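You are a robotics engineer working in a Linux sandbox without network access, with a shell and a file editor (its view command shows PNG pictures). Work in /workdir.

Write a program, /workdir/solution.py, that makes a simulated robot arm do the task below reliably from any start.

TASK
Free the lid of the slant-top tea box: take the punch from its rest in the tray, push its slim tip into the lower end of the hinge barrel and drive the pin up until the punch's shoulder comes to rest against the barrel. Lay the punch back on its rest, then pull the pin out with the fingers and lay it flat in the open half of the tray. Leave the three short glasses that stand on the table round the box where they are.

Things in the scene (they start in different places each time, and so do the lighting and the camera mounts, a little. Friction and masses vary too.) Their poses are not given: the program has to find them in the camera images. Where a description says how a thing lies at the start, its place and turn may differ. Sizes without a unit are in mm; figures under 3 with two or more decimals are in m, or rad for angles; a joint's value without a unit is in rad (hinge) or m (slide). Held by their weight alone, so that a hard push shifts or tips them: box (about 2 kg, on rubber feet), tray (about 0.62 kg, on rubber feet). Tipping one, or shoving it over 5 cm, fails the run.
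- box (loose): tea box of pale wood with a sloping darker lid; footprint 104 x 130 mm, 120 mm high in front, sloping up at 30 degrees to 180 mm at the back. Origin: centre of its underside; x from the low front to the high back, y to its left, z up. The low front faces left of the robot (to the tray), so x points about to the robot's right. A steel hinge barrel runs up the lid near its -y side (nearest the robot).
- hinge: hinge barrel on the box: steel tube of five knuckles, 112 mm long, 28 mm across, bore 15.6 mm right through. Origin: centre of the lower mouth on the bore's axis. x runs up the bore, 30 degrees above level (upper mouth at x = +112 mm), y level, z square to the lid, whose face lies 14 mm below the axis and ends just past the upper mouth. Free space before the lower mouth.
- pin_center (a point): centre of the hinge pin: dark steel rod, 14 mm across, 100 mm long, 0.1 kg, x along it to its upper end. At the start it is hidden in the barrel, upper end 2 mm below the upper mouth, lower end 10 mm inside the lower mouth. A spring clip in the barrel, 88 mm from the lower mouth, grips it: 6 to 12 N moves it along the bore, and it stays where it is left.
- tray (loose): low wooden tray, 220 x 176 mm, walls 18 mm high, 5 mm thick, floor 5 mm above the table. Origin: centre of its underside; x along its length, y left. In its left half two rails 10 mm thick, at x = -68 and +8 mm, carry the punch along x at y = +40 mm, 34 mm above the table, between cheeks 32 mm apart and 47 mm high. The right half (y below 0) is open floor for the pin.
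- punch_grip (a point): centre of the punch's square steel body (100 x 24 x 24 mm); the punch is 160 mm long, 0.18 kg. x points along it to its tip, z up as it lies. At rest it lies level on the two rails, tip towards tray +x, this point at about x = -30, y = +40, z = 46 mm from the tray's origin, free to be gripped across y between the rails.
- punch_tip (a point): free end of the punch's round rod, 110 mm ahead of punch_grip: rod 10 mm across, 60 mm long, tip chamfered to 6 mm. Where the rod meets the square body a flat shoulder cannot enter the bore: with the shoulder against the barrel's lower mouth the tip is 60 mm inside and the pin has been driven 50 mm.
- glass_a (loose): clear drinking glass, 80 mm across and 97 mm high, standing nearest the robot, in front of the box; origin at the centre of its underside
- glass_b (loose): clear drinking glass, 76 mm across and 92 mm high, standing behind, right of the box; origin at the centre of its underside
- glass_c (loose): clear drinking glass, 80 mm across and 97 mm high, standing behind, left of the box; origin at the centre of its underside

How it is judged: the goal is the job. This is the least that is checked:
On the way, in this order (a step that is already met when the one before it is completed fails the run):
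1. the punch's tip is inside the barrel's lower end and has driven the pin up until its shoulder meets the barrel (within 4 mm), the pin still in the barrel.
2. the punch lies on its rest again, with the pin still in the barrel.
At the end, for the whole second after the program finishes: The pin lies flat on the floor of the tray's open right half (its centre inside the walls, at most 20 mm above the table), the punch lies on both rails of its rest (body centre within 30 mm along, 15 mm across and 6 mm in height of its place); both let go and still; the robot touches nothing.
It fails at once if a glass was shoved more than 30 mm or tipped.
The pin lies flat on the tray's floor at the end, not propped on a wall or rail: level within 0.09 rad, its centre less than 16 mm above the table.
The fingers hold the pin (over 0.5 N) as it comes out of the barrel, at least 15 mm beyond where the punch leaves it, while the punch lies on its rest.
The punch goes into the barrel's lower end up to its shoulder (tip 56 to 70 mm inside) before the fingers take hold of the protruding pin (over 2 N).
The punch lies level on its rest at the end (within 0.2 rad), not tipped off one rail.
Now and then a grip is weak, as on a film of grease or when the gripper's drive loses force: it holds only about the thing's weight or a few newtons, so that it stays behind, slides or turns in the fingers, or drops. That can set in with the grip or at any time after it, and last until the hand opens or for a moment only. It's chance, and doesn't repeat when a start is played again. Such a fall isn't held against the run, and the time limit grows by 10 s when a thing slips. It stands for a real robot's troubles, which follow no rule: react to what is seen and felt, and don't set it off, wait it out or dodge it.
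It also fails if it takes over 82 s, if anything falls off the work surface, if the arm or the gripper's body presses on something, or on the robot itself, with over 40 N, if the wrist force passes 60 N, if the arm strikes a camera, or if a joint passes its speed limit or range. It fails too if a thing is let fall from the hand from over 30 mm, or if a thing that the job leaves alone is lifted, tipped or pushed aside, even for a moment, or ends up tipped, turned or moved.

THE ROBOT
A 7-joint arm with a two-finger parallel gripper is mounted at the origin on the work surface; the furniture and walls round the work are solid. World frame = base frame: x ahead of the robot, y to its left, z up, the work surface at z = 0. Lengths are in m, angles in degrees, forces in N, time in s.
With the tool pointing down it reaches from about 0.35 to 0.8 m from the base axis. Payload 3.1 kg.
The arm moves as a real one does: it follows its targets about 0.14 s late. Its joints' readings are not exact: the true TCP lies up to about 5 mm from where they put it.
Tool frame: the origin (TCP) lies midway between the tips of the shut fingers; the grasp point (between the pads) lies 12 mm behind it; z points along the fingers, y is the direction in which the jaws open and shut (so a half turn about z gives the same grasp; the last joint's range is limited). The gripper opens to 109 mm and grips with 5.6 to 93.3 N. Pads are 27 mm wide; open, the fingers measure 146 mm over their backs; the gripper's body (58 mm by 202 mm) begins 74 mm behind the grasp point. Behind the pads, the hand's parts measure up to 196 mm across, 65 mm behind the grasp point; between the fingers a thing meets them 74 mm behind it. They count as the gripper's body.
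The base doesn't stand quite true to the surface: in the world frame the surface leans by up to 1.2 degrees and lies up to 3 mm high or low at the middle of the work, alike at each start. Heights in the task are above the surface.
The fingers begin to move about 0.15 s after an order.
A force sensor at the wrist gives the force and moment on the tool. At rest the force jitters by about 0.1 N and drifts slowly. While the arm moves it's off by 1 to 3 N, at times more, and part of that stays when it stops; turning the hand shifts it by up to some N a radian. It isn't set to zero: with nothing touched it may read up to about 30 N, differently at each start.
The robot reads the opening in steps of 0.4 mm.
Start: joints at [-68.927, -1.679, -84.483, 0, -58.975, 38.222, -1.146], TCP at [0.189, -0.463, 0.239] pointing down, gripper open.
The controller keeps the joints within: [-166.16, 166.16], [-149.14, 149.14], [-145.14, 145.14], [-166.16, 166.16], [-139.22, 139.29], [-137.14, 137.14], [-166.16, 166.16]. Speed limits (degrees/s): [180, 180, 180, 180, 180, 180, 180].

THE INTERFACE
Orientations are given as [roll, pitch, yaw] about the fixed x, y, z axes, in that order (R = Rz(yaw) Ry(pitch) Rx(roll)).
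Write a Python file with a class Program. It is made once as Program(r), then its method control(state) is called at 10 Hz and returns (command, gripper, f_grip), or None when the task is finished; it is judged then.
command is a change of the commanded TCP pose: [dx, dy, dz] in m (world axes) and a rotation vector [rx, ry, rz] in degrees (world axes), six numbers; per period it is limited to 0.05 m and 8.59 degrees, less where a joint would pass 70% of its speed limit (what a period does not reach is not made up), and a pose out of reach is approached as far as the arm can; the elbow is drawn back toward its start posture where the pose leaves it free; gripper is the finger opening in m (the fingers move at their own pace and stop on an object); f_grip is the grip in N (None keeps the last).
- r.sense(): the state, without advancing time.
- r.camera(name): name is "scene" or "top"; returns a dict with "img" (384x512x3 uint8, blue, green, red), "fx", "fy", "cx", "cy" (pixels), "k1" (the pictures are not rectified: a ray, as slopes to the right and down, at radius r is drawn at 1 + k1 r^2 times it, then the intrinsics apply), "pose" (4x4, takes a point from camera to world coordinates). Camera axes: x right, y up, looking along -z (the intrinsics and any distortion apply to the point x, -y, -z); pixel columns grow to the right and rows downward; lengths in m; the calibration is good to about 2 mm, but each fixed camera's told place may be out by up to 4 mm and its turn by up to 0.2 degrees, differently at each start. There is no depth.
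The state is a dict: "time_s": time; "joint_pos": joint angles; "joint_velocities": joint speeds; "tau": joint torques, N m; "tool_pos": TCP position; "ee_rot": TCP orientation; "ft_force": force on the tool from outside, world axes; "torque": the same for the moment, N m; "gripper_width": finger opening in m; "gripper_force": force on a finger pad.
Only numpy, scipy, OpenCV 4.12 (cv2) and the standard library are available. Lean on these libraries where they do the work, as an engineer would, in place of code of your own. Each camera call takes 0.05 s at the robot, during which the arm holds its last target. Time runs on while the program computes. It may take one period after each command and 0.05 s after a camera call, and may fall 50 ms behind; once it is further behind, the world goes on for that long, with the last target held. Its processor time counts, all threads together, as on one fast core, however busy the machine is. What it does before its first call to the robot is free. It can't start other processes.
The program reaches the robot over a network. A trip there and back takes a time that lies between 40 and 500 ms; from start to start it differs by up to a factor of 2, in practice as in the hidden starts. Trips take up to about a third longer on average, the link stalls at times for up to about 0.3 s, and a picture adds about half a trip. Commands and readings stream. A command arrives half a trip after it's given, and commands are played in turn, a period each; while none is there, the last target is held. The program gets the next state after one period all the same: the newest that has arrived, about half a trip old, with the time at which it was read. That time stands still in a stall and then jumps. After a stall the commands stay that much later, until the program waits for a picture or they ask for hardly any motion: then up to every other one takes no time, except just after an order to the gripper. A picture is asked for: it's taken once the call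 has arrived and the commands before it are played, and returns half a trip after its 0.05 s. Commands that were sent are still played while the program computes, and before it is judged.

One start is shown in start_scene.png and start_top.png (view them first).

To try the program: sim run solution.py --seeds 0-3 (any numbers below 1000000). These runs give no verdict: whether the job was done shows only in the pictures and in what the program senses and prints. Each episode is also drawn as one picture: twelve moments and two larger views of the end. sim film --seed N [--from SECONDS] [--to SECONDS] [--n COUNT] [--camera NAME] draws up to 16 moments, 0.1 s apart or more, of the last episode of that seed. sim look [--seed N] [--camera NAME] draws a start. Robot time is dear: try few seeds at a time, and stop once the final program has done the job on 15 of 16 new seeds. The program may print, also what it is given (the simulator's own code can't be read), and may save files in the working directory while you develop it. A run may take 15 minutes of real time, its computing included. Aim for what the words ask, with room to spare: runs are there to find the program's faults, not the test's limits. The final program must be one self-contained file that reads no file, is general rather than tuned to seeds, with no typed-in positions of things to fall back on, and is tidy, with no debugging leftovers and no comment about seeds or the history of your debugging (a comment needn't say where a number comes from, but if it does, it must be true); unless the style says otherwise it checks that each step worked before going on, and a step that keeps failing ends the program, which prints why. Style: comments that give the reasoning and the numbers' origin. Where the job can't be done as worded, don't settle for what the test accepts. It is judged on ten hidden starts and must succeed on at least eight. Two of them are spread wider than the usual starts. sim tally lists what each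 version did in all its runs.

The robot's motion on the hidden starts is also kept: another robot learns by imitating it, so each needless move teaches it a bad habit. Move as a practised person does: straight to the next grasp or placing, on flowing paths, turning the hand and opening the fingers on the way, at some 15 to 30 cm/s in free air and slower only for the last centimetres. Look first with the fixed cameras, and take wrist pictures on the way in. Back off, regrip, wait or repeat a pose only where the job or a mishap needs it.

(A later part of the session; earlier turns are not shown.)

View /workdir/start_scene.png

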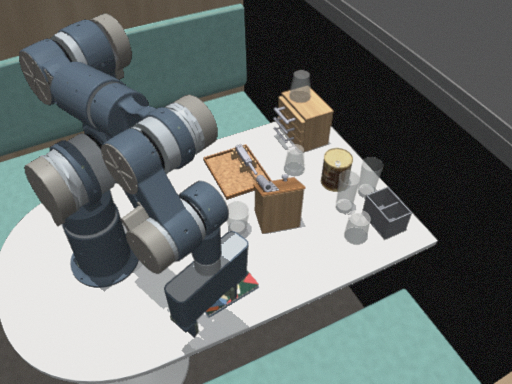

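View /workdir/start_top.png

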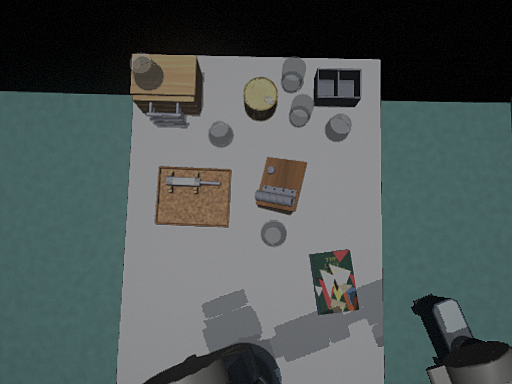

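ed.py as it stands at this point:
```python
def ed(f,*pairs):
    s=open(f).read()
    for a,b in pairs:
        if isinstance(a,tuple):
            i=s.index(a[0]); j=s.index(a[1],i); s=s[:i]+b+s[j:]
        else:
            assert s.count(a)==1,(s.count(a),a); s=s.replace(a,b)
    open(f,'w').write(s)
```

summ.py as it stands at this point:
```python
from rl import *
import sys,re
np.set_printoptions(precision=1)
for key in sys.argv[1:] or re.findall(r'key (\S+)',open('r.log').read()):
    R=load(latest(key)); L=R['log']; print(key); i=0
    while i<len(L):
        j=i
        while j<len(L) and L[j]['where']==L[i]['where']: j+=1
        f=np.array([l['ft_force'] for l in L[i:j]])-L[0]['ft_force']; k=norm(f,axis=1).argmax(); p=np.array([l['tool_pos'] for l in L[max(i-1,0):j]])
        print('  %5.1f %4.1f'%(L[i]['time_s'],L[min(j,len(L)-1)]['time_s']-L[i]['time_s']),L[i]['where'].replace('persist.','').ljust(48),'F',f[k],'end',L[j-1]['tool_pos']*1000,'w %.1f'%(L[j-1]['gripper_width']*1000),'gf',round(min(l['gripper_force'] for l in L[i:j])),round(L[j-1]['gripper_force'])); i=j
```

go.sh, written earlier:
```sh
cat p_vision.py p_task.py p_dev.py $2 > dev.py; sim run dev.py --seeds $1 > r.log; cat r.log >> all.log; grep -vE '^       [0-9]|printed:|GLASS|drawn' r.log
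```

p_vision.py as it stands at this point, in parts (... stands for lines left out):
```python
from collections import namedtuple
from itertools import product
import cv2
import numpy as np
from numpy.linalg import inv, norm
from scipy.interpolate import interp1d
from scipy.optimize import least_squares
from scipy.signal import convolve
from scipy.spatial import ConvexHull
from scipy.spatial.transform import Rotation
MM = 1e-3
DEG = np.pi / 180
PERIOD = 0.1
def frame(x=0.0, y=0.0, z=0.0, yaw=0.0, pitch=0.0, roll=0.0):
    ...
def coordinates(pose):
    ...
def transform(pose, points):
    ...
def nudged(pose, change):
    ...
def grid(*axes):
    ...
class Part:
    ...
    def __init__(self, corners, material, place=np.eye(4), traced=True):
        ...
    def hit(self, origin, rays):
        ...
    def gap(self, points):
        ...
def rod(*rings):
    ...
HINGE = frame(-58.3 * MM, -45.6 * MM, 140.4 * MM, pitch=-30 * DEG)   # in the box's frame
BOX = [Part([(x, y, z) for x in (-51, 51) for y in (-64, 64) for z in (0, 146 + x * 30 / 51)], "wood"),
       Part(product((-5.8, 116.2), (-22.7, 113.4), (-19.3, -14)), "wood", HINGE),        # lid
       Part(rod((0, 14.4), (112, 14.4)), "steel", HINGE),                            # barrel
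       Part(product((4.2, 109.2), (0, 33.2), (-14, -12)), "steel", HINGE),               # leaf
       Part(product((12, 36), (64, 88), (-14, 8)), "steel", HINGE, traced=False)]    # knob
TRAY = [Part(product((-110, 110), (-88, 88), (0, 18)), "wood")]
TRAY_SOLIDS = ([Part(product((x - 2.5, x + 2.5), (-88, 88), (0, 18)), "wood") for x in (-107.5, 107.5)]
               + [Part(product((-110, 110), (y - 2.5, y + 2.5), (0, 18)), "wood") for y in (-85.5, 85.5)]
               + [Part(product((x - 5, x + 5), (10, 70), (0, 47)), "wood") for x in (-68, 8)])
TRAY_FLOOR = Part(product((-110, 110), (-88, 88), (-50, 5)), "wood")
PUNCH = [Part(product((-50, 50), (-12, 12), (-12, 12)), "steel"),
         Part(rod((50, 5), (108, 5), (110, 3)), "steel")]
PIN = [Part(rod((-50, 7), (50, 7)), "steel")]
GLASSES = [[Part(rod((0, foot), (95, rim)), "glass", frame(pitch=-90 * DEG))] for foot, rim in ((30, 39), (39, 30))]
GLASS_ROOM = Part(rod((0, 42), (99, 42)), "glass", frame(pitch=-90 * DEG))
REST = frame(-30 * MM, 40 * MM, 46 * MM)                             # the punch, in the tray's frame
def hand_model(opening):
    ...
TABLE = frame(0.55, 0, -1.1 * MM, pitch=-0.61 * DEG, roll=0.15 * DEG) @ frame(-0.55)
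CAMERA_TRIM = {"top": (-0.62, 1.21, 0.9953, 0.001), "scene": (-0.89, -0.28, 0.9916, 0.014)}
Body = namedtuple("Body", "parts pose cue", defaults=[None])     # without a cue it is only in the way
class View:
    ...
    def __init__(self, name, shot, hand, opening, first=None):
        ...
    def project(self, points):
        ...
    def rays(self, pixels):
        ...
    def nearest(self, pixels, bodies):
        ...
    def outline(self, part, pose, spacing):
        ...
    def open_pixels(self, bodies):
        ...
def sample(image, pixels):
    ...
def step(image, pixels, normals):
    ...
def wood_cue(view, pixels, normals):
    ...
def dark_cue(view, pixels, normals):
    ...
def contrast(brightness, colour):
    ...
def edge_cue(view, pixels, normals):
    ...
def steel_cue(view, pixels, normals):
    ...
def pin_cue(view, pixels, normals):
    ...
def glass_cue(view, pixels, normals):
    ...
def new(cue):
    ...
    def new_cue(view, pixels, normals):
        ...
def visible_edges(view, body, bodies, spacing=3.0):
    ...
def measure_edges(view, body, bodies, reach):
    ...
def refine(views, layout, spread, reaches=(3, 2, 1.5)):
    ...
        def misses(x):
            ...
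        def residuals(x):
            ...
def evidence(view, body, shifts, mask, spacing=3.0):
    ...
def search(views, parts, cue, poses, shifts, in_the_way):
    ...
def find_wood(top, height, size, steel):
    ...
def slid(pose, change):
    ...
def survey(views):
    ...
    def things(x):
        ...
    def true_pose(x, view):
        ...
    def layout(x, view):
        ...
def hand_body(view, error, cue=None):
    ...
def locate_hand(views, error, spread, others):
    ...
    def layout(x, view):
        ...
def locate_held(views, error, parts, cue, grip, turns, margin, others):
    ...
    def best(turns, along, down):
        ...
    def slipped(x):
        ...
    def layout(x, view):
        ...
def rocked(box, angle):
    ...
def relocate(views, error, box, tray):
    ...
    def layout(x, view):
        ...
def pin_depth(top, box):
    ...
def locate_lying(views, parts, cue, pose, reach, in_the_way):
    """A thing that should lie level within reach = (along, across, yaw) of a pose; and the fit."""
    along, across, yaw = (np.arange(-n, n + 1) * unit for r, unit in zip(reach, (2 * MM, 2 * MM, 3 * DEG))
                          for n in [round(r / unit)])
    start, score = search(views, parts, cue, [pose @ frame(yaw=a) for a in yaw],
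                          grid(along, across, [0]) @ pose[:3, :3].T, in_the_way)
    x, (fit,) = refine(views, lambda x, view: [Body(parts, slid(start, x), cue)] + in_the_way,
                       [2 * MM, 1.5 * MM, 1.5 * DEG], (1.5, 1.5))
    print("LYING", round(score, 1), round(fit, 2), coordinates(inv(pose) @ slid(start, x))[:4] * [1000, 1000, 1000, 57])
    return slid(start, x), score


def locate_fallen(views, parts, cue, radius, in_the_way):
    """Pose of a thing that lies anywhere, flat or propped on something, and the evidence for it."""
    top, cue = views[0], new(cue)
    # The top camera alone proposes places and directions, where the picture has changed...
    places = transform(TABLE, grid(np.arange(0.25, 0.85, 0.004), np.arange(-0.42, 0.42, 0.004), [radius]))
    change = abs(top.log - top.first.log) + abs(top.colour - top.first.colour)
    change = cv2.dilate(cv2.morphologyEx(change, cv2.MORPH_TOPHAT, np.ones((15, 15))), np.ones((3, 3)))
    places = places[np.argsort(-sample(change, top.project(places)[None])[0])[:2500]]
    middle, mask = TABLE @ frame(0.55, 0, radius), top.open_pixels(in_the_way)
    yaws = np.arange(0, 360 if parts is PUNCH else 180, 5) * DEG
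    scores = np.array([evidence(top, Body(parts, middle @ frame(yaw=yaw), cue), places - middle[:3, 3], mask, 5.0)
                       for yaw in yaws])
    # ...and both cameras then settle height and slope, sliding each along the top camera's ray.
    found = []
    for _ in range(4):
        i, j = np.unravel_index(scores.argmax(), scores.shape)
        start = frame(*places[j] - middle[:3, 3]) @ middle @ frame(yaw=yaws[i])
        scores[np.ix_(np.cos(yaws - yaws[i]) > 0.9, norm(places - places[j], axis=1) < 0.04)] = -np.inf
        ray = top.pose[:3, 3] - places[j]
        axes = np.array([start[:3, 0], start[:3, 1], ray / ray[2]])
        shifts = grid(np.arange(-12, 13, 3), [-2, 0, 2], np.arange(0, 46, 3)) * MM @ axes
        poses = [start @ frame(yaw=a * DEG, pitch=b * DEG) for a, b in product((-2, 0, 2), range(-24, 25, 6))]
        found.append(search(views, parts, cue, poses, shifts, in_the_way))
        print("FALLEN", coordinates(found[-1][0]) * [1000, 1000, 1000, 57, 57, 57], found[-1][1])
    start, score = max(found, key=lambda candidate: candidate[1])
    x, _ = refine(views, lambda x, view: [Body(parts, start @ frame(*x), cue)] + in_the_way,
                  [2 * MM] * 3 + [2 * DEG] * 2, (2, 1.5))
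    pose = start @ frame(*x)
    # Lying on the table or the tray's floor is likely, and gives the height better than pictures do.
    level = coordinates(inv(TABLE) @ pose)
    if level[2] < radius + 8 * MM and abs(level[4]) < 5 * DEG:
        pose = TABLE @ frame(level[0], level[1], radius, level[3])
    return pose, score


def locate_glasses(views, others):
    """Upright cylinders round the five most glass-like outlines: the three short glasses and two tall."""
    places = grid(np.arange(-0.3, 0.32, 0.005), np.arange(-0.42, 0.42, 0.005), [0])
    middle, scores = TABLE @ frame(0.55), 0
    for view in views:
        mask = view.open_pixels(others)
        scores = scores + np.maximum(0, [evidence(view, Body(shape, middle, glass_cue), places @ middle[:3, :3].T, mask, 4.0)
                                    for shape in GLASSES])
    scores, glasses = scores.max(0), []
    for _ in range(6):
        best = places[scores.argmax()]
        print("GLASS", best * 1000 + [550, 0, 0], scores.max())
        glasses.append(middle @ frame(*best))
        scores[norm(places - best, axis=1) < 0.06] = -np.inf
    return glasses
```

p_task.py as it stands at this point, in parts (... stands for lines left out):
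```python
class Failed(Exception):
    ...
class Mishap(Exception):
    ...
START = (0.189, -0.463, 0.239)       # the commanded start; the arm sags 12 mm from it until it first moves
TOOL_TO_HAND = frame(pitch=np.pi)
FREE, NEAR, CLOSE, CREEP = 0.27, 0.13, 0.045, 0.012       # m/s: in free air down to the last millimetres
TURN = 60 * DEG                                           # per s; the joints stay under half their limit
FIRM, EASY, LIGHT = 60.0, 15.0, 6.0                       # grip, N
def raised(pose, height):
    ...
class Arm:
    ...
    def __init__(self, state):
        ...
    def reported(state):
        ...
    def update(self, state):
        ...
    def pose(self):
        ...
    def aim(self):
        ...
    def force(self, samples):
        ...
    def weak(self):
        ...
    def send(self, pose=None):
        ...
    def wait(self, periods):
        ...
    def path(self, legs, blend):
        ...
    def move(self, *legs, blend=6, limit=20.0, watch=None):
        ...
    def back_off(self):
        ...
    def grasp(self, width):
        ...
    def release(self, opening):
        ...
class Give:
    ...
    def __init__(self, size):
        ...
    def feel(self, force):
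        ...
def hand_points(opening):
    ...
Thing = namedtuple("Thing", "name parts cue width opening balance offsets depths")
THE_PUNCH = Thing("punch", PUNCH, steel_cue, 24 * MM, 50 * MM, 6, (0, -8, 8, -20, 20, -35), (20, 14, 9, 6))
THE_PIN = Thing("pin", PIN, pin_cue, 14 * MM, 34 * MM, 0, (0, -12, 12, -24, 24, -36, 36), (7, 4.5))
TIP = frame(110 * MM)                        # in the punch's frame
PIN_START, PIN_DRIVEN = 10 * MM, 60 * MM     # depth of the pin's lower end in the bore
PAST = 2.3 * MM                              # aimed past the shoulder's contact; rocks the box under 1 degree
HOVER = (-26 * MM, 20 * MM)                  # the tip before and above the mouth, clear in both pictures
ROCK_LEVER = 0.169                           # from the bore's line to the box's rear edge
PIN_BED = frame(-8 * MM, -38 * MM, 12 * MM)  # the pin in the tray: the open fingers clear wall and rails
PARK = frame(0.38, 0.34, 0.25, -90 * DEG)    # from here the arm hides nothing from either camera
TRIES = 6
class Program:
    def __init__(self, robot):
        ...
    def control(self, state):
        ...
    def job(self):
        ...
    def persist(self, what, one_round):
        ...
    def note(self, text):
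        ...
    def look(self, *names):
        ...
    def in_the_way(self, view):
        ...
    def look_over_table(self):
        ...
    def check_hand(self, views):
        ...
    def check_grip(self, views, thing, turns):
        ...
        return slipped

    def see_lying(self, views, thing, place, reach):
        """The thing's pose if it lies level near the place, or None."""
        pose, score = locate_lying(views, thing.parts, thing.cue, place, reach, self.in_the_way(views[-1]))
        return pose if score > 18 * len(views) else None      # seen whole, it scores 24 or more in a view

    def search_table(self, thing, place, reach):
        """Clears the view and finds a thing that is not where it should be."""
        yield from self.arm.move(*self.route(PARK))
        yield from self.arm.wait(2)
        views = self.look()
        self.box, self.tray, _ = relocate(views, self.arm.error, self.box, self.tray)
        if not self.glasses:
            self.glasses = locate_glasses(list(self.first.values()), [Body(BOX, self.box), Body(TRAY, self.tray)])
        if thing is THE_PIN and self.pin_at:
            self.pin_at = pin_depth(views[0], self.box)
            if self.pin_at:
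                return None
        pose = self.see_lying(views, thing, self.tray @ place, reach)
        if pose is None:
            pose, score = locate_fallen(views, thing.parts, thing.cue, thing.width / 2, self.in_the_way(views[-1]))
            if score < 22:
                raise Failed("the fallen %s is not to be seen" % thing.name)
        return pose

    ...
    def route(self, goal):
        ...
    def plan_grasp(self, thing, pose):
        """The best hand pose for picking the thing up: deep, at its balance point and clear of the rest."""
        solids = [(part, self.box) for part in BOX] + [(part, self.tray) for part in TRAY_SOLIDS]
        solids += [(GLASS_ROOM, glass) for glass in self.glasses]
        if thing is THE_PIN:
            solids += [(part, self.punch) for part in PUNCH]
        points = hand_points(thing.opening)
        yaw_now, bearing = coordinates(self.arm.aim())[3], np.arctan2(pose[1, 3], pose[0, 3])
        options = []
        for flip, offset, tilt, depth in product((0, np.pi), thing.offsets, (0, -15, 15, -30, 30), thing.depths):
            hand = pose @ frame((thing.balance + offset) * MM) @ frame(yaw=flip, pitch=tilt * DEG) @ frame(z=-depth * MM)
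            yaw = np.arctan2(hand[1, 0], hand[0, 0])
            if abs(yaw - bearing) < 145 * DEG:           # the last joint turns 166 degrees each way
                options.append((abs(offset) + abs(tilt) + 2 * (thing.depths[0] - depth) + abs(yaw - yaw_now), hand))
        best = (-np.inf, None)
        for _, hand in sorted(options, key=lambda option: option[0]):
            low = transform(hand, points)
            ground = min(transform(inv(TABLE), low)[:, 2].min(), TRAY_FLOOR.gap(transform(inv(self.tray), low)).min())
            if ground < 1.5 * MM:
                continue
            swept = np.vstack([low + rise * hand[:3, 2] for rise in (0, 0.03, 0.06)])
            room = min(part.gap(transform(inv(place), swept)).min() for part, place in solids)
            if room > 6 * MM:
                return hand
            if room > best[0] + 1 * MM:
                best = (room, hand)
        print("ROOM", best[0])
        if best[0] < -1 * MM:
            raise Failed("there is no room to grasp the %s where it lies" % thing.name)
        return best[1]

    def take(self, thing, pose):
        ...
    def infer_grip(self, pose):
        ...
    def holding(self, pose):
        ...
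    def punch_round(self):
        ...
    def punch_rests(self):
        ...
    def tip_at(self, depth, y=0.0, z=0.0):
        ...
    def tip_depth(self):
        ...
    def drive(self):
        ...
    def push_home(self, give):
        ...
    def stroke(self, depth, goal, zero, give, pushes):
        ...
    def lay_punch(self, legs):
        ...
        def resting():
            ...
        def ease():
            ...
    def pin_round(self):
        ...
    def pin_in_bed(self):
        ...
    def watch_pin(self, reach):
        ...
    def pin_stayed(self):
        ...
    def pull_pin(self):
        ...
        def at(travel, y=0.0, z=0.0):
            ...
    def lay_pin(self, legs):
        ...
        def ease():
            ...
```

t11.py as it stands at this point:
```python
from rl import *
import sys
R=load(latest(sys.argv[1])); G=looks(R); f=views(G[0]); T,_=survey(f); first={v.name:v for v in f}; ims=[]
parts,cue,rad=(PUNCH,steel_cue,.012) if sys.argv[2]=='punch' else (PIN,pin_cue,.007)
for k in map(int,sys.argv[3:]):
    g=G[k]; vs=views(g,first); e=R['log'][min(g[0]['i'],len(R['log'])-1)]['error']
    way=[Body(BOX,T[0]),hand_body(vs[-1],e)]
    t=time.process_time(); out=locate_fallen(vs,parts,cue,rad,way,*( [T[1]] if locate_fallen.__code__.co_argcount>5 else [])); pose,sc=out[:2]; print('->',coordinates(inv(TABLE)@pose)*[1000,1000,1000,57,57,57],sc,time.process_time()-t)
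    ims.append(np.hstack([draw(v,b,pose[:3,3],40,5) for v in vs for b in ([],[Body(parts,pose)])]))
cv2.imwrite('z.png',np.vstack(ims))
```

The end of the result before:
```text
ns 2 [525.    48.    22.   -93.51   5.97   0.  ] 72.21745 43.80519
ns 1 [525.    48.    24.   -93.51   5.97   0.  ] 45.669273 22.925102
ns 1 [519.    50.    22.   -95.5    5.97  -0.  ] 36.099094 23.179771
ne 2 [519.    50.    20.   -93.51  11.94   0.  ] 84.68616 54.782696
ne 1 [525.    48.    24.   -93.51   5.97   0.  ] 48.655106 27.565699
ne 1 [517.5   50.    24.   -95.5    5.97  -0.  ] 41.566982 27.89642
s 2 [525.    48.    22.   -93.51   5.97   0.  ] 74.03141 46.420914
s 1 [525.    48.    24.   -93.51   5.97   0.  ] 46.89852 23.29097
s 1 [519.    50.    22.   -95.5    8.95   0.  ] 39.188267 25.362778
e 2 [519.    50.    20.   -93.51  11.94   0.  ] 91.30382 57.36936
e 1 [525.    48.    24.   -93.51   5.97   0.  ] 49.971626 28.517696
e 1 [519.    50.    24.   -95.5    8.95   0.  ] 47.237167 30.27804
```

```bash
cd /workdir && python - <<'E'
from ed import ed
ed('p_vision.py',(("    change = abs(top.log - top.first.log) + abs(top.colour","    middle, mask = TABLE @ frame(0.55, 0, radius)"),
'''    edges = [cv2.morphologyEx(now - then, cv2.MORPH_GRADIENT, np.ones((3, 3)))
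             for now, then in ((top.log, top.first.log), (top.colour, top.first.colour))]
    change = cv2.GaussianBlur(np.clip(contrast(*edges), 1, 2), (0, 0), 4)      # blurred by a body's half width
    places = places[np.argsort(-sample(change, top.project(places)[None])[0])[:4000]]
    DBG.update(change=change, places=places)
'''),("def locate_fallen","DBG={}\ndef locate_fallen"))
E
cat >> t11.py <<'E'
im=vs[0].raw.copy()
for p in vs[0].project(DBG['places']).astype(int): im[min(p[1],383),min(p[0],511)]=(0,0,255)
cv2.imwrite('z2.png',cv2.resize(np.hstack([im,cv2.cvtColor(((DBG['change']-1)*255).astype(np.uint8),cv2.COLOR_GRAY2BGR)]),None,fx=1.6,fy=1.6))
E
python t11.py 0.36911 punch 7 3
```

View /workdir/z2.png

```text
FALLEN [607.85 139.7   29.92  81.77 -18.14  -0.61] 124.93747
FALLEN [605.79 137.    35.9  -99.48   0.25   0.57] 72.39283
FALLEN [ 620.31  178.17   12.12 -104.57  -11.64    0.56] 64.25798
FALLEN [596.56 105.07  44.74  81.77 -18.14  -0.61] 77.21015
-> [607.63 136.44  28.99  82.02 -18.37  -0.14] 124.93747 2.9274477790000004
FALLEN [522.5   59.61  13.77 -94.38  12.14   0.61] 57.402008
FALLEN [ 838.8  -287.03   31.28   27.79   23.27   -0.17] -17.385315
FALLEN [822.02 380.02  50.95  42.65  23.33  -0.33] -7.633259
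FALLEN [840.82 403.37  36.15  -1.93  17.31   0.18] -3.5097885
-> [523.01  55.18  14.44 -94.73  13.67  -0.05] 57.402008 2.72353006
```

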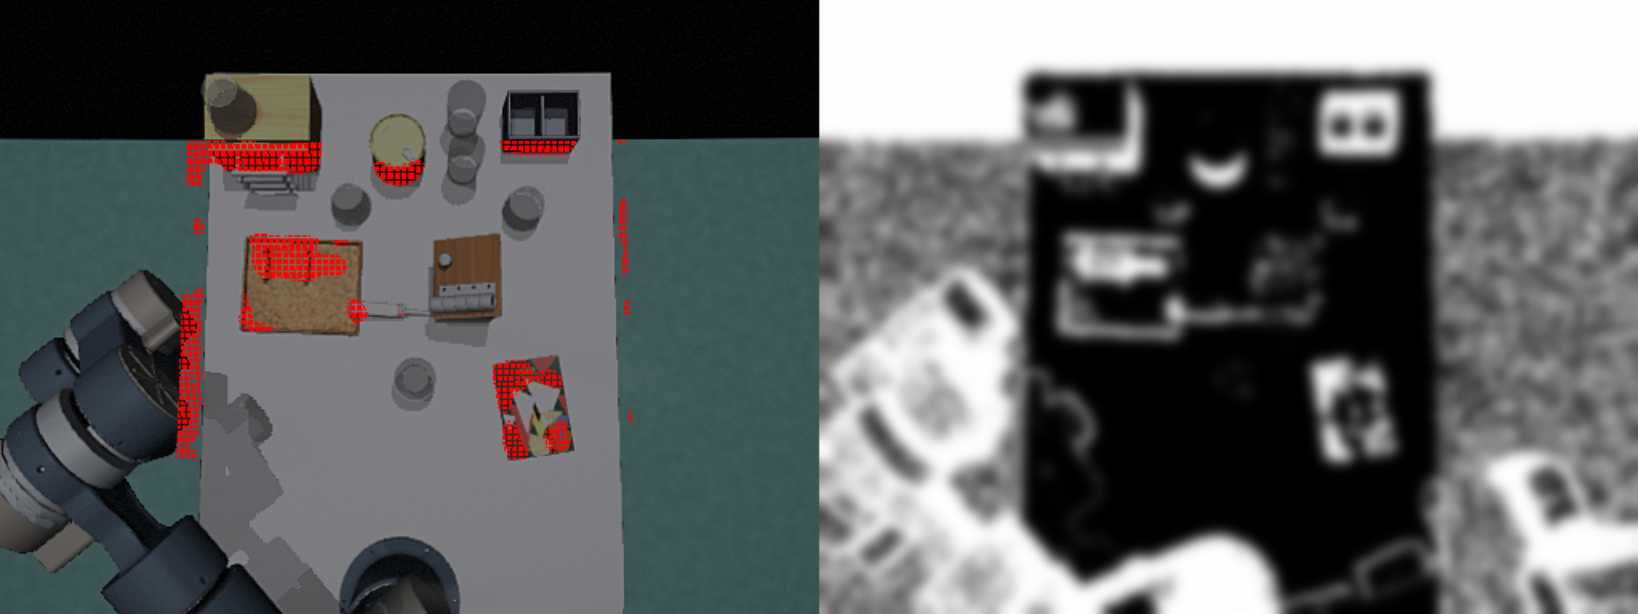

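```bash
cd /workdir && python - <<'E'
from ed import ed
ed('p_vision.py',(("DBG={}\ndef locate_fallen","    # ...and both cameras"),
'''def sweep(view, parts, cue, poses, mask):
    """Like evidence(), but with each pose drawn at every pixel, less a border; one map for each pose."""
    rows, columns = mask.shape
    everywhere = grid(np.arange(rows), np.arange(columns))[:, ::-1].reshape(rows, columns, 2).astype(np.float32)
    ways = np.array([(np.cos(a), np.sin(a)) for a in np.arange(16) * np.pi / 8], np.float32)
    support = [(np.clip(cue(view, everywhere, way), 0, 1) - 0.4) * mask for way in ways]
    maps = np.full((len(poses), rows, columns), -np.inf, np.float32)
    border = 55                  # px; the punch reaches 45 from its origin
    for total, pose in zip(maps, poses):
        body = Body(parts, pose, cue)
        _, pixels, normals = visible_edges(view, body, [body])
        starts = (border + pixels - view.project(pose[:3, 3])).round().astype(int)
        total[border:-border, border:-border] = sum(
            support[way][v:v + rows - 2 * border, u:u + columns - 2 * border]
            for way, (u, v) in zip((normals @ ways.T).argmax(1), starts))
    return maps


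def locate_fallen(views, parts, cue, radius, in_the_way):
    """Pose of a thing that lies anywhere, flat or propped on something, and the evidence for it."""
    top, cue = views[0], new(cue)
    # The top camera alone proposes places and directions...
    places = transform(TABLE, grid(np.arange(0.25, 0.85, 0.002), np.arange(-0.4, 0.4, 0.002), [radius]))
    middle = TABLE @ frame(0.55, 0, radius)
    yaws = np.arange(0, 360 if parts is PUNCH else 180, 4) * DEG
    u, v = np.clip(top.project(places).round().astype(int), 0, np.array(top.grey.shape[::-1]) - 1).T
    scores = sweep(top, parts, cue, [middle @ frame(yaw=yaw) for yaw in yaws], top.open_pixels(in_the_way))[:, v, u]
'''))
E
sed -i '/DBG/d;/^im=vs/d' t11.py; python t11.py 0.36911 punch 7 3
```

View /workdir/z.png

```text
FALLEN [604.75 134.02  38.89  81.64  -6.2   -0.58] 126.00001
FALLEN [605.78 137.34  35.91 -99.48   0.25   0.57] 71.62236
FALLEN [595.58 108.41  50.75  81.77 -18.14  -0.61] 79.49544
FALLEN [ 619.08  173.41   12.09 -105.63  -17.6     0.57] 67.81751
-> [606.03 134.74  35.78  80.    -5.79   0.16] 126.00001 5.27237111
FALLEN [525.98  50.9   10.78 -91.26  24.04   0.66] 77.97514
FALLEN [520.81  -5.14  19.59  91.53  -0.13  -0.61] 43.01364
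FALLEN [299.88 361.97   9.19   2.     5.36   0.13] -26.08245
FALLEN [355.73 359.97   9.77 173.08   6.56  -0.21] -4.416003
-> [525.82  51.29  12.5  -90.34  23.76   0.48] 77.97514 4.4075616480000015
```

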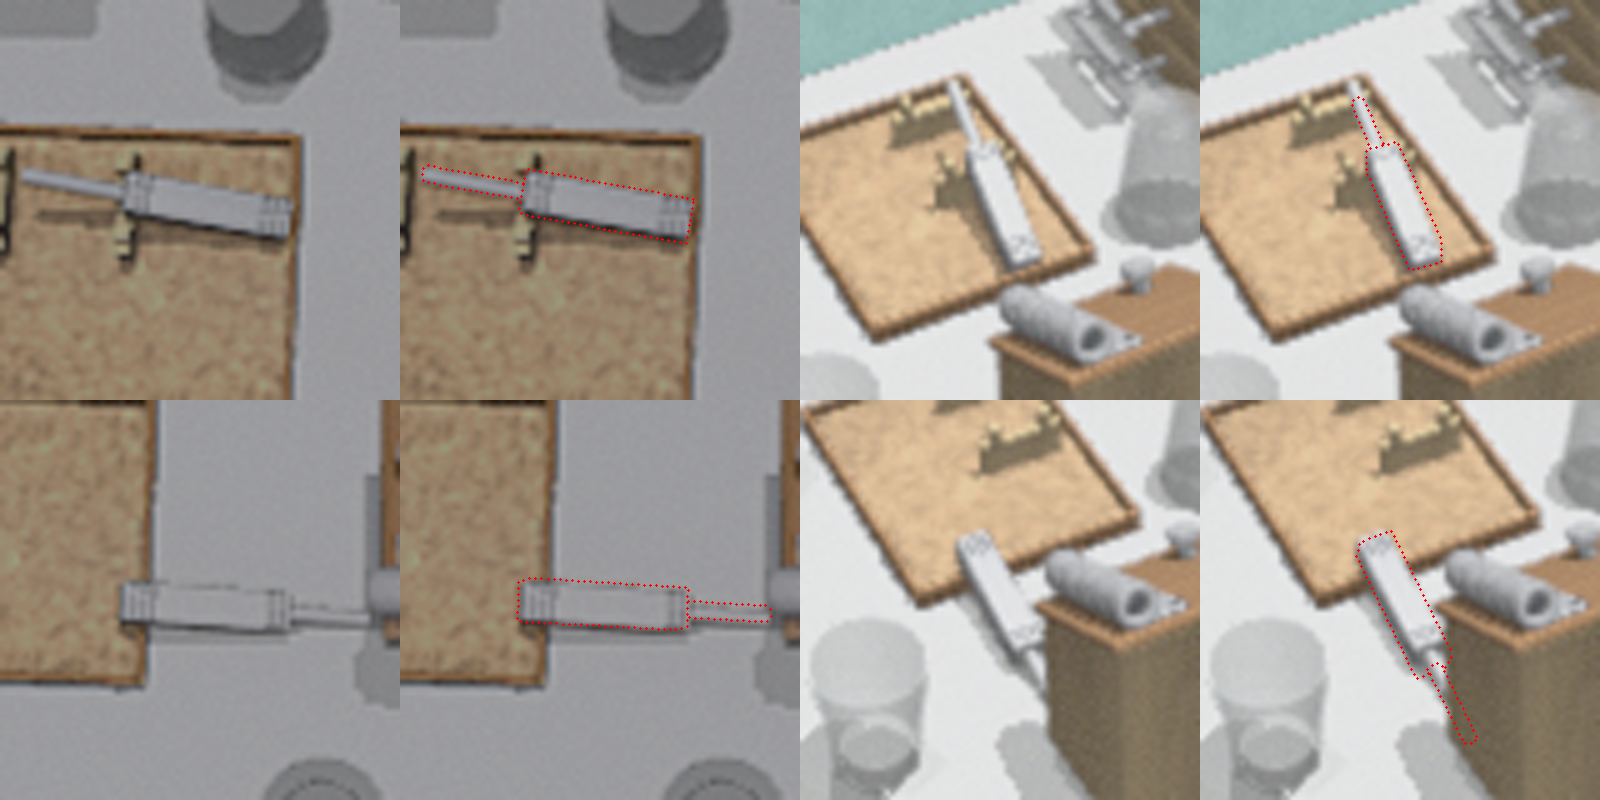

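```bash
cd /workdir && python - <<'E'
from ed import ed
ed('p_vision.py',(("def locate_fallen","def locate_glasses"),
'''def settled(parts, pose, tray):
    """The thing let down on table and tray where the pose has it in plan: as low as it can lie."""
    if parts is PUNCH:           # points under it, kept 3 mm inside so that a wall beside it does not count
        under = np.vstack([grid(np.arange(-47, 48, 2), [-9, 0, 9], [-12]), grid(np.arange(53, 108, 2), [0], [-5])])
    else:
        under = grid(np.arange(-47, 48, 2), [0], [-7])
    x, y, _, yaw, _, _ = coordinates(inv(tray) @ pose)
    sky = np.array([x, y, 100.0])
    rays = transform(frame(x, y, 0, yaw), under * [MM, MM, 0]) - sky
    ground = sky[2] * (1 - np.min([part.hit(sky, rays) for part in TRAY_SOLIDS], 0).clip(max=1))
    slopes = np.tan(np.arange(-40, 41) * DEG)
    heights = (ground - under[:, 2] * MM + slopes[:, None] * under[:, 0] * MM).max(1)
    return tray @ frame(x, y, heights.min(), yaw, np.arctan(slopes[heights.argmin()]))


def locate_fallen(views, parts, cue, tray, in_the_way):
    """Pose of a thing that lies anywhere, flat or propped on the tray, and the evidence for it.

    The top camera proposes places and directions. Height and slope come from what lies under each,
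    as the scene camera often looks along the thing; both cameras then judge between the proposals.
    """
    top, cue, middle = views[0], new(cue), TABLE @ frame(0.55, 0, 15 * MM)
    places = transform(middle, grid(np.arange(-0.3, 0.3, 0.0025), np.arange(-0.4, 0.4, 0.0025), [0]))
    yaws = np.arange(0, 360 if parts is PUNCH else 180, 4) * DEG
    u, v = np.clip(top.project(places).round().astype(int), 0, np.array(top.grey.shape[::-1]) - 1).T
    scores = sweep(top, parts, cue, [middle @ frame(yaw=yaw) for yaw in yaws], top.open_pixels(in_the_way))[:, v, u]
    found = []
    for _ in range(4):
        i, j = np.unravel_index(scores.argmax(), scores.shape)
        scores[np.ix_(np.cos(yaws - yaws[i]) > 0.9, norm(places - places[j], axis=1) < 0.04)] = -np.inf
        pose = frame(*places[j] - middle[:3, 3]) @ middle @ frame(yaw=yaws[i])
        for reach in (3, 1.5):
            start = settled(parts, pose, tray)
            x, _ = refine([top], lambda x, view: [Body(parts, slid(start, x), cue)] + in_the_way,
                          [4 * MM, 3 * MM, 2 * DEG], (reach,))
            pose = slid(start, x)
        found.append(search(views, parts, cue, [settled(parts, pose, tray)], np.zeros((1, 3)), in_the_way))
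        print("FALLEN", coordinates(found[-1][0]) * [1000, 1000, 1000, 57, 57, 57], found[-1][1])
    return max(found, key=lambda candidate: candidate[1])


'''),
(("TRAY_SOLIDS = (","PUNCH = ["),
'''TRAY_SOLIDS = [Part(product(*extent), "wood") for extent in (
    [((-110, 110), (-88, 88), (-50, 5))]                                                  # floor
    + [((x - 2.5, x + 2.5), (-88, 88), (-50, 18)) for x in (-107.5, 107.5)]               # walls
    + [((-110, 110), (y - 2.5, y + 2.5), (-50, 18)) for y in (-85.5, 85.5)]
    + [((x - 5, x + 5), y, (-50, z)) for x in (-68, 8)                                    # rails and cheeks
       for y, z in (((24, 56), 34), ((14, 24), 47), ((56, 66), 47))])]
'''))
ed('p_task.py',("for part in TRAY_SOLIDS]","for part in TRAY_SOLIDS[1:]]"),("TRAY_FLOOR.gap","TRAY_SOLIDS[0].gap"),
("thing.cue, thing.width / 2, self.in_the_way","thing.cue, self.tray, self.in_the_way"))
E
sed -i 's/locate_fallen(vs,parts,cue,rad,way,\*( \[T\[1\]\] if locate_fallen.__code__.co_argcount>5 else \[\]))/locate_fallen(vs,parts,cue,T[1],way)/' t11.py; OMP_NUM_THREADS=1 OPENBLAS_NUM_THREADS=1 python t11.py 0.36911 punch 7 3
```

View /workdir/z.png

```text
FALLEN [605.67 134.77  38.14  81.   -10.19  -0.59] 121.757744
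FALLEN [605.9  135.27  38.14 -98.11  10.19   0.59] 63.482307
FALLEN [ 616.04  187.46   46.1  -104.39    0.3     0.55] 37.272835
FALLEN [600.13  93.52  30.84  81.76  -6.2   -0.58] 45.46496
-> [606.08 134.87  38.29  80.9   -9.95   0.  ] 121.757744 2.9274793910000003
FALLEN [525.16  49.84  22.63 -92.36  10.13   0.61] 67.901726
FALLEN [521.64  -8.    14.69  91.63  -5.1   -0.61] 40.201782
FALLEN [356.2  360.6    9.78 174.14   0.59  -0.2 ] -24.31853
FALLEN [299.41 360.42   9.18   4.3   -0.62   0.1 ] -25.126575
-> [525.41  49.9   23.87 -92.47   9.95   0.  ] 67.901726 1.7667834120000006
```

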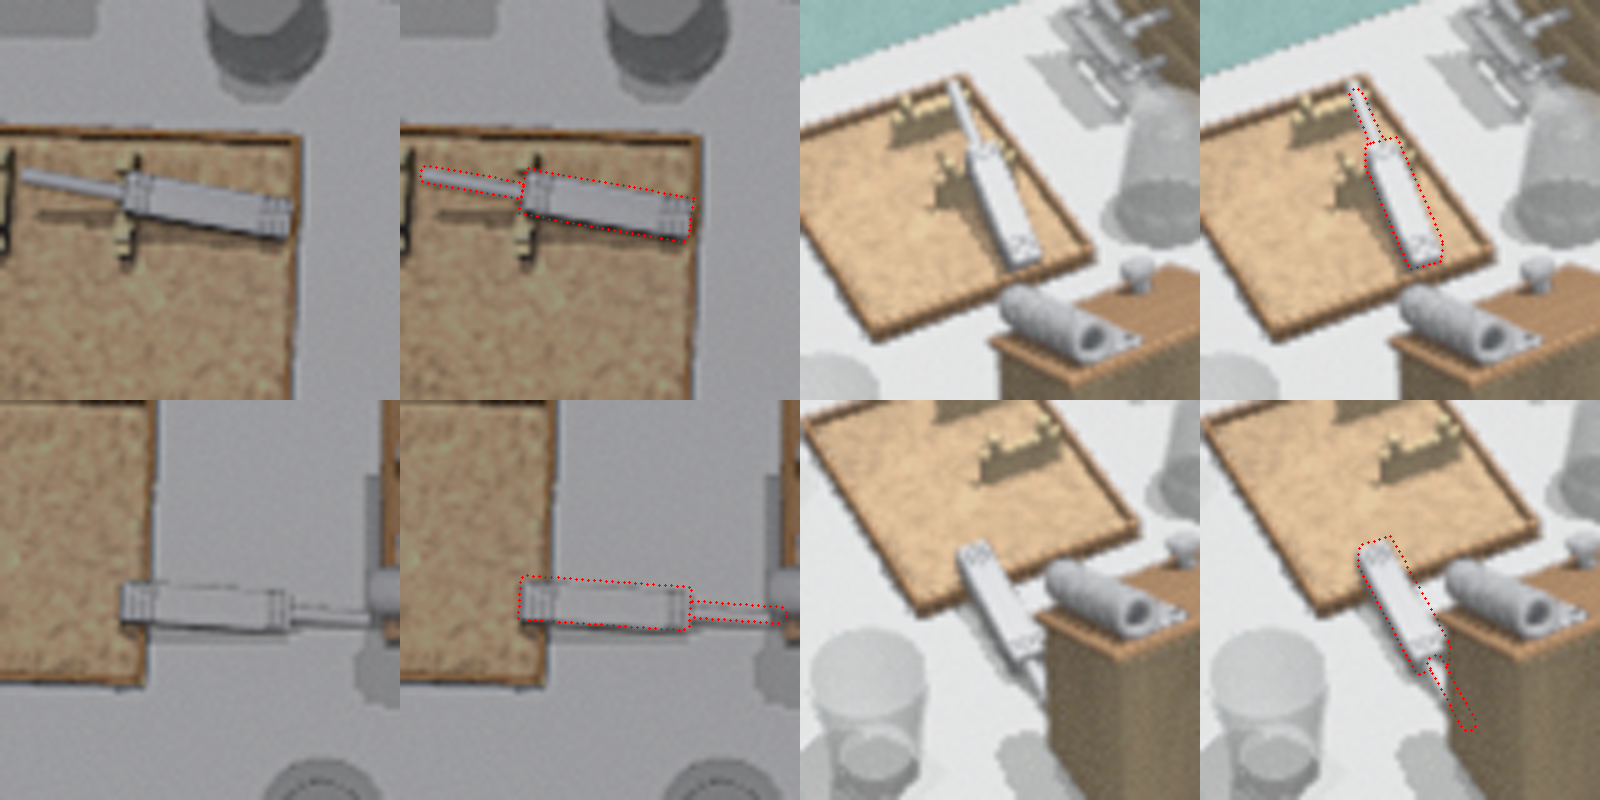

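```bash
cd /workdir && grep LYING all.log | awk '{print $2,$3}' | sort -n -k2 | tr '\n' ';'; echo; grep HELD all.log | awk '{print $2,$3}' | tr '\n' ';'
```

```text
-69.5 0.03;-6.8 0.12;35.5 0.49;15.1 0.79;27.0 0.87;27.5 0.88;28.8 0.88;28.8 0.88;28.8 0.88;26.8 0.93;26.8 0.93;27.0 0.93;27.7 0.93;27.8 0.93;27.9 0.93;27.7 0.94;27.9 0.94;28.1 0.94;28.3 0.94;28.4 0.94;28.5 0.94;30.3 0.94;30.6 0.94;37.2 0.94;25.1 1.0;25.2 1.0;25.2 1.0;25.2 1.0;25.3 1.0;25.4 1.0;25.8 1.0;25.8 1.0;26.1 1.0;26.2 1.0;26.6 1.0;27.0 1.0;27.0 1.0;27.6 1.0;27.7 1.0;28.0 1.0;28.0 1.0;28.3 1.0;28.8 1.0;28.8 1.0;28.8 1.0;28.8 1.0;30.1 1.0;30.4 1.0;30.5 1.0;30.6 1.0;30.6 1.0;31.2 1.0;31.3 1.0;31.8 1.0;31.9 1.0;32.3 1.0;33.0 1.0;33.3 1.0;33.5 1.0;33.8 1.0;34.5 1.0;36.0 1.0;39.5 1.0;41.0 1.0;75.1 1.0;
30.8 33.3;5.2 7.2;49.8 51.4;4.5 5.5;57.8 56.7;6.8 8.1;41.7 41.5;6.5 6.3;43.6 45.5;23.1 23.0;4.1 5.4;44.2 44.3;35.5 37.7;4.1 6.2;38.1 38.0;3.9 7.3;55.4 54.6;4.6 7.8;40.1 38.6;4.6 7.6;51.6 50.6;4.7 7.3;46.9 46.0;5.4 6.1;40.6 41.7;40.6 43.6;37.7 38.4;41.0 41.4;33.3 34.6;3.7 7.2;27.7 35.8;29.3 33.7;39.4 53.7;30.8 36.9;5.8 6.4;46.4 46.3;5.0 5.6;44.1 45.8;3.7 8.0;47.3 47.3;6.5 7.4;46.0 44.9;3.9 7.0;-4.5 13.0;10.3 22.7;11.4 17.7;50.8 52.1;4.9 6.3;
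```

```bash
cd /workdir && python - <<'E'
from ed import ed
ed('p_vision.py',("    return slid(start, x), score\n","    return slid(start, x), score, fit\n"))
ed('p_task.py',(("        pose, score = locate_lying(","    def search_table"),
'''        pose, score, fit = locate_lying(views, thing.parts, thing.cue, place, reach, self.in_the_way(views[-1]))
        # Seen where it belongs, it scored 24 or more in each view and fitted 0.87 or better.
        return pose if score > 18 * len(views) and fit > 0.7 else None

'''))
E
echo '{"any":["lay_pin.move",18,3]}' > inj.json; ./go.sh 25 inj.py; python summ.py | tail -22
echo '{"any":["lay_punch.move",15,3]}' > inj.json; ./go.sh 26 inj.py; python summ.py | tail -32; ls -t pics | head -2
```

```text
   27.7  0.6 punch_round.lay_punch.release                    F [-1.1  0.5 14.4] end [613.3 212.4  35. ] w 25.6 gf 0 0
   28.2  4.1 punch_round.search_table.move                    F [ 3.2 -1.3 -1.2] end [391.3 329.8 250.6] w 50.0 gf 0 0
   32.4  0.2 punch_round.search_table.wait                    F [-0.2  1.2  0.1] end [383.9 333.8 254.7] w 50.0 gf 0 0
   32.5  3.7 punch_round.take.move                            F [-1.3  2.2  0.6] end [608.7 136.3  29.4] w 50.0 gf 0 0
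   36.2  0.5 punch_round.take.grasp                           F [ 0.3  1.  -0.6] end [609.1 136.5  25.2] w 26.6 gf 0 0
   36.7  4.6 punch_round.drive.move                           F [ 1.9 -2.8 -1.4] end [518.1  68.7  97.4] w 23.8 gf 60 60
   41.3  0.2 punch_round.drive.wait                           F [ 2.5  0.7 -2. ] end [518.1  65.4  89. ] w 23.8 gf 60 60
   41.5  3.6 punch_round.drive.push_home.stroke               F [ 1.8  2.9 -3.6] end [518.4 -22.6 110.1] w 23.8 gf 60 60
   45.1  0.2 punch_round.drive.push_home.wait                 F [ 1.8  4.5 -4.1] end [518.4 -24.6 111.4] w 23.8 gf 60 60
   45.3  3.7 punch_round.lay_punch.move                       F [ 1.7  1.5 -7.8] end [612.  211.3  42.1] w 24.1 gf 8 8
   49.0  0.5 punch_round.lay_punch.release                    F [ 1.8 -0.9 -2.1] end [612.2 211.3  40.5] w 24.1 gf 8 8
   49.5  5.1 pin_round.pull_pin.move                          F [ 2.2  2.8 -1. ] end [ 519.2 -171.6  210.5] w 40.0 gf 0 0
   54.6  0.5 pin_round.pull_pin.grasp                         F [-0.1  1.1 -1.1] end [ 520.  -178.9  199.3] w 29.2 gf 0 0
   55.1  1.2 pin_round.pull_pin                               F [-0.5  6.   3.3] end [ 519.8 -208.9  216.2] w 13.0 gf 60 60
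   56.3  2.5 pin_round.lay_pin.move                           F [ 0.7  2.7 -2.8] end [530.1 140.1 117.1] w 13.0 gf 60 60
   58.8  0.1 pin_round.lay_pin.wait                           F [-0.4  1.7 -1.1] end [530.8 155.1 108.4] w 13.0 gf 60 60
   58.9  1.9 pin_round.lay_pin.move                           F [ 0.2 -0.2 -2.8] end [533.2 174.    8.2] w 13.7 gf 6 6
   60.8  0.1 pin_round.lay_pin.wait                           F [-0.1  0.7 -1.3] end [533.2 174.    7.5] w 13.7 gf 6 6
   60.9  0.4 pin_round.lay_pin.release                        F [-0.2  1.2 -1.3] end [533.4 174.    6.9] w 19.4 gf 0 0
   61.2  0.9 pin_round.lay_pin.move                           F [ 0.1  0.8 -2.3] end [535.2 174.6  69.1] w 28.1 gf 0 0
   62.1  0.5 pin_round.watch_pin.wait                         F [0.4 0.5 1. ] end [532.2 173.7  85.7] w 28.1 gf 0 0
   62.6  0.0                                                  F [ 0.   1.  -0.7] end [532.5 173.8  85.9] w 28.1 gf 0 0
   15.2  0.5 punch_round.take.grasp                           F [ 0.4  0.9 -0.3] end [520.2 -12.   19.1] w 24.8 gf 0 0
   15.7  5.0 punch_round.drive.move                           F [ 2.5  2.  -5.9] end [519.2  61.1  82.8] w 22.3 gf 60 60
   20.7  0.2 punch_round.drive.wait                           F [ 2.2  0.3 -2.5] end [519.   56.   74.1] w 22.3 gf 60 60
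   20.9  1.8 punch_round.drive.push_home.stroke               F [ 1.7  3.2 -4. ] end [520.2  25.4  67.4] w 22.3 gf 60 60
   22.6  0.5 punch_round.drive.push_home.move                 F [ 1.9  5.4 -5.2] end [519.4  23.9  68.1] w 22.3 gf 60 60
   23.1  0.1 punch_round.drive.push_home.wait                 F [ 1.9  1.5 -2.3] end [518.3  26.3  68.5] w 22.3 gf 60 60
   23.2  0.7 punch_round.drive.push_home.stroke               F [ 2.2  4.7 -4.7] end [519.4  26.6  74. ] w 22.3 gf 60 60
   23.9  1.7 punch_round.lay_punch.move                       F [ 2.2  4.2 -4.6] end [597.5 190.8  90.5] w 22.3 gf 60 60
   25.6  0.2 punch_round.lay_punch.wait                       F [ 2.8 -0.  -1.4] end [607.6 206.8  90.6] w 22.3 gf 60 60
   25.8  1.9 punch_round.lay_punch.move                       F [-0.9  0.3 14.4] end [612.8 212.5  36.6] w 23.8 gf 8 8
   27.7  0.6 punch_round.lay_punch.release                    F [-1.1  0.5 14.4] end [613.3 212.4  35. ] w 25.6 gf 0 0
   28.2  4.1 punch_round.search_table.move                    F [ 3.2 -1.3 -1.2] end [391.3 329.8 250.6] w 50.0 gf 0 0
   32.4  0.2 punch_round.search_table.wait                    F [-0.2  1.2  0.1] end [383.9 333.8 254.7] w 50.0 gf 0 0
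   32.5  3.7 punch_round.take.move                            F [-1.3  2.2  0.6] end [608.7 136.3  29.4] w 50.0 gf 0 0
   36.2  0.5 punch_round.take.grasp                           F [ 0.3  1.  -0.6] end [609.1 136.5  25.2] w 26.6 gf 0 0
   36.7  4.6 punch_round.drive.move                           F [ 1.9 -2.8 -1.4] end [518.1  68.7  97.4] w 23.8 gf 60 60
   41.3  0.2 punch_round.drive.wait                           F [ 2.5  0.7 -2. ] end [518.1  65.4  89. ] w 23.8 gf 60 60
   41.5  3.6 punch_round.drive.push_home.stroke               F [ 1.8  2.9 -3.6] end [518.4 -22.6 110.1] w 23.8 gf 60 60
   45.1  0.2 punch_round.drive.push_home.wait                 F [ 1.8  4.5 -4.1] end [518.4 -24.6 111.4] w 23.8 gf 60 60
   45.3  3.7 punch_round.lay_punch.move                       F [ 1.7  1.5 -7.8] end [612.  211.3  42.1] w 24.1 gf 8 8
   49.0  0.5 punch_round.lay_punch.release                    F [ 1.8 -0.9 -2.1] end [612.2 211.3  40.5] w 24.1 gf 8 8
   49.5  5.1 pin_round.pull_pin.move                          F [ 2.2  2.8 -1. ] end [ 519.2 -171.6  210.5] w 40.0 gf 0 0
   54.6  0.5 pin_round.pull_pin.grasp                         F [-0.1  1.1 -1.1] end [ 520.  -178.9  199.3] w 29.2 gf 0 0
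   55.1  1.2 pin_round.pull_pin                               F [-0.5  6.   3.3] end [ 519.8 -208.9  216.2] w 13.0 gf 60 60
   56.3  2.5 pin_round.lay_pin.move                           F [ 0.7  2.7 -2.8] end [530.1 140.1 117.1] w 13.0 gf 60 60
   58.8  0.1 pin_round.lay_pin.wait                           F [-0.4  1.7 -1.1] end [530.8 155.1 108.4] w 13.0 gf 60 60
   58.9  1.9 pin_round.lay_pin.move                           F [ 0.2 -0.2 -2.8] end [533.2 174.    8.2] w 13.7 gf 6 6
   60.8  0.1 pin_round.lay_pin.wait                           F [-0.1  0.7 -1.3] end [533.2 174.    7.5] w 13.7 gf 6 6
   60.9  0.4 pin_round.lay_pin.release                        F [-0.2  1.2 -1.3] end [533.4 174.    6.9] w 19.4 gf 0 0
   61.2  0.9 pin_round.lay_pin.move                           F [ 0.1  0.8 -2.3] end [535.2 174.6  69.1] w 28.1 gf 0 0
   62.1  0.5 pin_round.watch_pin.wait                         F [0.4 0.5 1. ] end [532.2 173.7  85.7] w 28.1 gf 0 0
   62.6  0.0                                                  F [ 0.   1.  -0.7] end [532.5 173.8  85.9] w 28.1 gf 0 0
film_42_24.png
film_41_23.png
bash: ./go.sh: Permission denied
bash: ./go.sh: Permission denied
```

```bash
cd /workdir && echo '{"any":["lay_pin.move",18,3]}' > inj.json; bash go.sh 25 inj.py; python summ.py | tail -n +13
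echo '{"any":["lay_punch.move",15,3]}' > inj.json; bash go.sh 26 inj.py; python summ.py | tail -n +7; ls -t pics | head -2
```

```text
seed 25: ran (37.66 s, 1.45 s of it while the program computed)
  peaks (forces smoothed over 0.04 s; joint_speed as a share of its limit): {'wrist_N': 6.54, 'joint_speed': 0.37}
    key 0.35185
    HAND [-2.4 -5.7  0.1] 0.85
    HELD 47.5 46.9 [-2.5  0.  -2.5  0.   0.  -0. ]
    PUSHED depth 62.3 rock 0.06 pin 60.7 rise 2.2 [0. 0. 0.]
    LYING 29.3 1.0 [-1.  -1.8  0.   0.8]
    INJECT ['lay_pin.move', 18, 3] 21.5333
    22.2 s: the fingers lost their hold
    LYING 5.0 0.42 [40.6  6.  -0.  -6.1]
    FALLEN [474.7  81.   19.6  96.2  10.9  -0.6] 73.47099
    FALLEN [544.6 150.9  32.7  97.2 -23.9  -0.7] 18.085718
    FALLEN [525.5 208.3  40.2  98.2  -0.1  -0.6] 21.263775
    FALLEN [551.5 115.6  18.5  99.5   7.9  -0.6] -8.067917
    HELD 7.6 10.7 [  2.5   0.  -17.5   0.  -19.9  -0. ]
    LYING 32.4 0.94 [ 7.3 -1.8 -0.  -1. ]
    LYING 31.9 0.89 [ 8.2 -1.9  0.  -0.3]
    Done at 36.3 s.
1 run
   19.8  2.4 pin_round.lay_pin.move                           F [ 2.2 -0.6 -1.9] end [478.1 104.2 125.9] w 9.4 gf 0 0
   22.2  0.3 pin_round.release                                F [-0.8  1.5 -1.1] end [466.4 149.6 101.5] w 0.4 gf 0 0
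   22.5  1.6 pin_round.search_table.move                      F [-0.8  2.2  0.1] end [389.4 331.3 241.5] w 33.8 gf 0 0
   24.1  0.2 pin_round.search_table.wait                      F [-1.2  1.1  0.6] end [383.2 344.2 249.2] w 33.8 gf 0 0
   24.3  3.5 pin_round.take.move                              F [-0.5  2.7 -0.5] end [476.3  98.3  14.7] w 33.8 gf 0 0
   27.8  0.4 pin_round.take.grasp                             F [-0.3  0.6 -0. ] end [476.4  97.4  10.3] w 24.5 gf 0 0
   28.2  4.1 pin_round.lay_pin.move                           F [-2.  -0.  -2.5] end [464.4 167.4 115.5] w 13.0 gf 14 60
   32.3  0.1 pin_round.lay_pin.wait                           F [ 0.4  0.2 -1.5] end [463.4 167.8 107.4] w 13.0 gf 60 60
   32.4  1.8 pin_round.lay_pin.move                           F [ 0.3  0.9 -2.2] end [463.2 168.4   6.6] w 13.7 gf 6 6
   34.2  0.1 pin_round.lay_pin.wait                           F [0.1 0.2 0.7] end [463.3 168.4   6. ] w 13.7 gf 6 6
   34.3  0.3 pin_round.lay_pin.release                        F [0.6 0.3 0.7] end [463.3 168.4   5.4] w 13.7 gf 6 6
   34.6  0.9 pin_round.lay_pin.move                           F [0.1 1.7 0.9] end [465.1 169.1  67.2] w 28.1 gf 0 0
   35.5  0.4 pin_round.watch_pin.wait                         F [1.  0.6 1.2] end [462.1 168.   84.1] w 28.1 gf 0 0
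   36.0  0.0                                                  F [ 0.6  0.3 -0.1] end [462.3 168.1  84.4] w 28.1 gf 0 0
seed 26: ran (40.15 s, 1.64 s of it while the program computed)
  peaks (forces smoothed over 0.04 s; joint_speed as a share of its limit): {'wrist_N': 6.35, 'joint_speed': 0.28}
    key 0.35022
    HAND [-1.8  4.3  0.4] 0.87
    HELD 49.7 49.7 [-0.  -0.  -2.5 -0.  -2.5  0. ]
    PUSHED depth 62.3 rock 0.62 pin 61.2 rise 1.9 [0. 0. 0.]
    INJECT ['lay_punch.move', 15, 3] 12.6167
    13.4 s: the fingers lost their hold
    LYING -15.3 0.21 [20.   4.3  0.  -0.5]
    LYING -49.2 0.18 [30.9  6.   0.  -0.1]
    FALLEN [ 508.9  137.6   25.8 -102.3  -11.7    0.6] 109.668594
    FALLEN [495.8  79.7  20.5  73.1 -12.3  -0.6] 38.288895
    FALLEN [508.2 137.1  33.2  79.1 -13.2  -0.6] 37.24359
    FALLEN [ 561.2 -131.3   10.7  -86.1    0.1    0.6] 1.9115772
    LYING 25.4 1.0 [-15.1  -1.9   0.    0.2]
    LYING 33.3 1.0 [ 1.3 -1.   0.   0. ]
    HELD 6.0 8.0 [-12.5  -0.   -5.    0.    5.    0. ]
    LYING 26.5 0.93 [-3.6 -9.4 -0.   0.9]
    LYING 26.8 0.93 [-3.6 -9.5 -0.   0.9]
    Done at 38.8 s.
1 run
   10.6  0.2 punch_round.drive.push_home.wait                 F [-0.9  4.2 -4. ] end [519.7 -49.5  99.3] w 23.8 gf 60 60
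   10.8  2.6 punch_round.lay_punch.move                       F [-1.1  4.5 -3.8] end [503.9 159.7  81.9] w 20.2 gf 0 0
   13.4  0.4 punch_round.release                              F [-0.9  1.5  1.6] end [503.2 239.3  75.3] w 0.4 gf 0 0
   13.8  1.7 punch_round.search_table.move                    F [-1.6 -0.5 -1.2] end [396.1 326.7 237.3] w 50.0 gf 0 0
   15.6  0.2 punch_round.search_table.wait                    F [-0.6 -0.2  1.2] end [383.8 334.8 247.5] w 50.0 gf 0 0
   15.8  3.7 punch_round.take.move                            F [ 1.5 -1.6 -0.7] end [505.4 108.8  29.2] w 50.0 gf 0 0
   19.5  0.5 punch_round.take.grasp                           F [ 0.4 -0.3 -0.4] end [505.6 109.   24.5] w 24.8 gf 0 0
   20.0  2.5 punch_round.lay_punch.move                       F [-0.9 -0.5 -4.1] end [503.3 240.7  39.9] w 24.1 gf 8 8
   22.5  0.3 punch_round.lay_punch.release                    F [-0.7 -0.3  4. ] end [503.7 241.   39.3] w 24.1 gf 8 8
   22.8  1.5 punch_round.take.move                            F [-1.3  0.2 -1.5] end [502.8 263.7  28.2] w 50.0 gf 0 0
   24.3  0.5 punch_round.take.grasp                           F [ 0.8 -0.4 -0.5] end [503.4 263.8  24.5] w 24.8 gf 0 0
   24.8  1.9 punch_round.lay_punch.move                       F [-0.4 -0.2  5.1] end [503.9 248.8  26. ] w 24.1 gf 8 8
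   26.7  0.4 punch_round.lay_punch.release                    F [ 0.   0.2 -1.8] end [503.9 248.9  24.4] w 24.1 gf 0 0
   27.1  3.2 pin_round.pull_pin.move                          F [ 0.4  1.7 -1.7] end [ 538.9 -190.4  207. ] w 40.0 gf 0 0
   30.3  0.5 pin_round.pull_pin.grasp                         F [ 0.  -0.3 -0.7] end [ 538.2 -195.4  198.4] w 19.8 gf 0 0
   30.8  1.3 pin_round.pull_pin                               F [1.  5.  1.4] end [ 542.3 -232.4  220.3] w 13.0 gf 60 60
   32.1  2.8 pin_round.lay_pin.move                           F [ 1.5 -0.6 -3.5] end [433.1 192.1 106.8] w 13.0 gf 60 60
   34.9  0.1 pin_round.lay_pin.wait                           F [ 0.   1.  -1.9] end [428.4 204.4 101.4] w 13.0 gf 60 60
   35.0  1.8 pin_round.lay_pin.move                           F [ 0.3  0.2 -3. ] end [423.8 216.3   7.3] w 13.7 gf 6 6
   36.8  0.1 pin_round.lay_pin.wait                           F [ 0.3  0.3 -1.1] end [423.8 216.3   5.9] w 13.7 gf 6 6
   36.9  0.3 pin_round.lay_pin.release                        F [-0.1  0.2 -1.4] end [423.8 216.3   4.9] w 13.7 gf 6 6
   37.2  0.9 pin_round.lay_pin.move                           F [-0.4 -0.2 -1.9] end [425.8 217.2  66.7] w 28.1 gf 0 0
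   38.1  0.5 pin_round.watch_pin.wait                         F [-0.   0.3 -0.6] end [423.1 215.9  83.9] w 28.1 gf 0 0
   38.6  0.0                                                  F [-0.   0.2 -0.8] end [423.3 216.   84. ] w 28.1 gf 0 0
film_44_26.png
film_43_25.png
```

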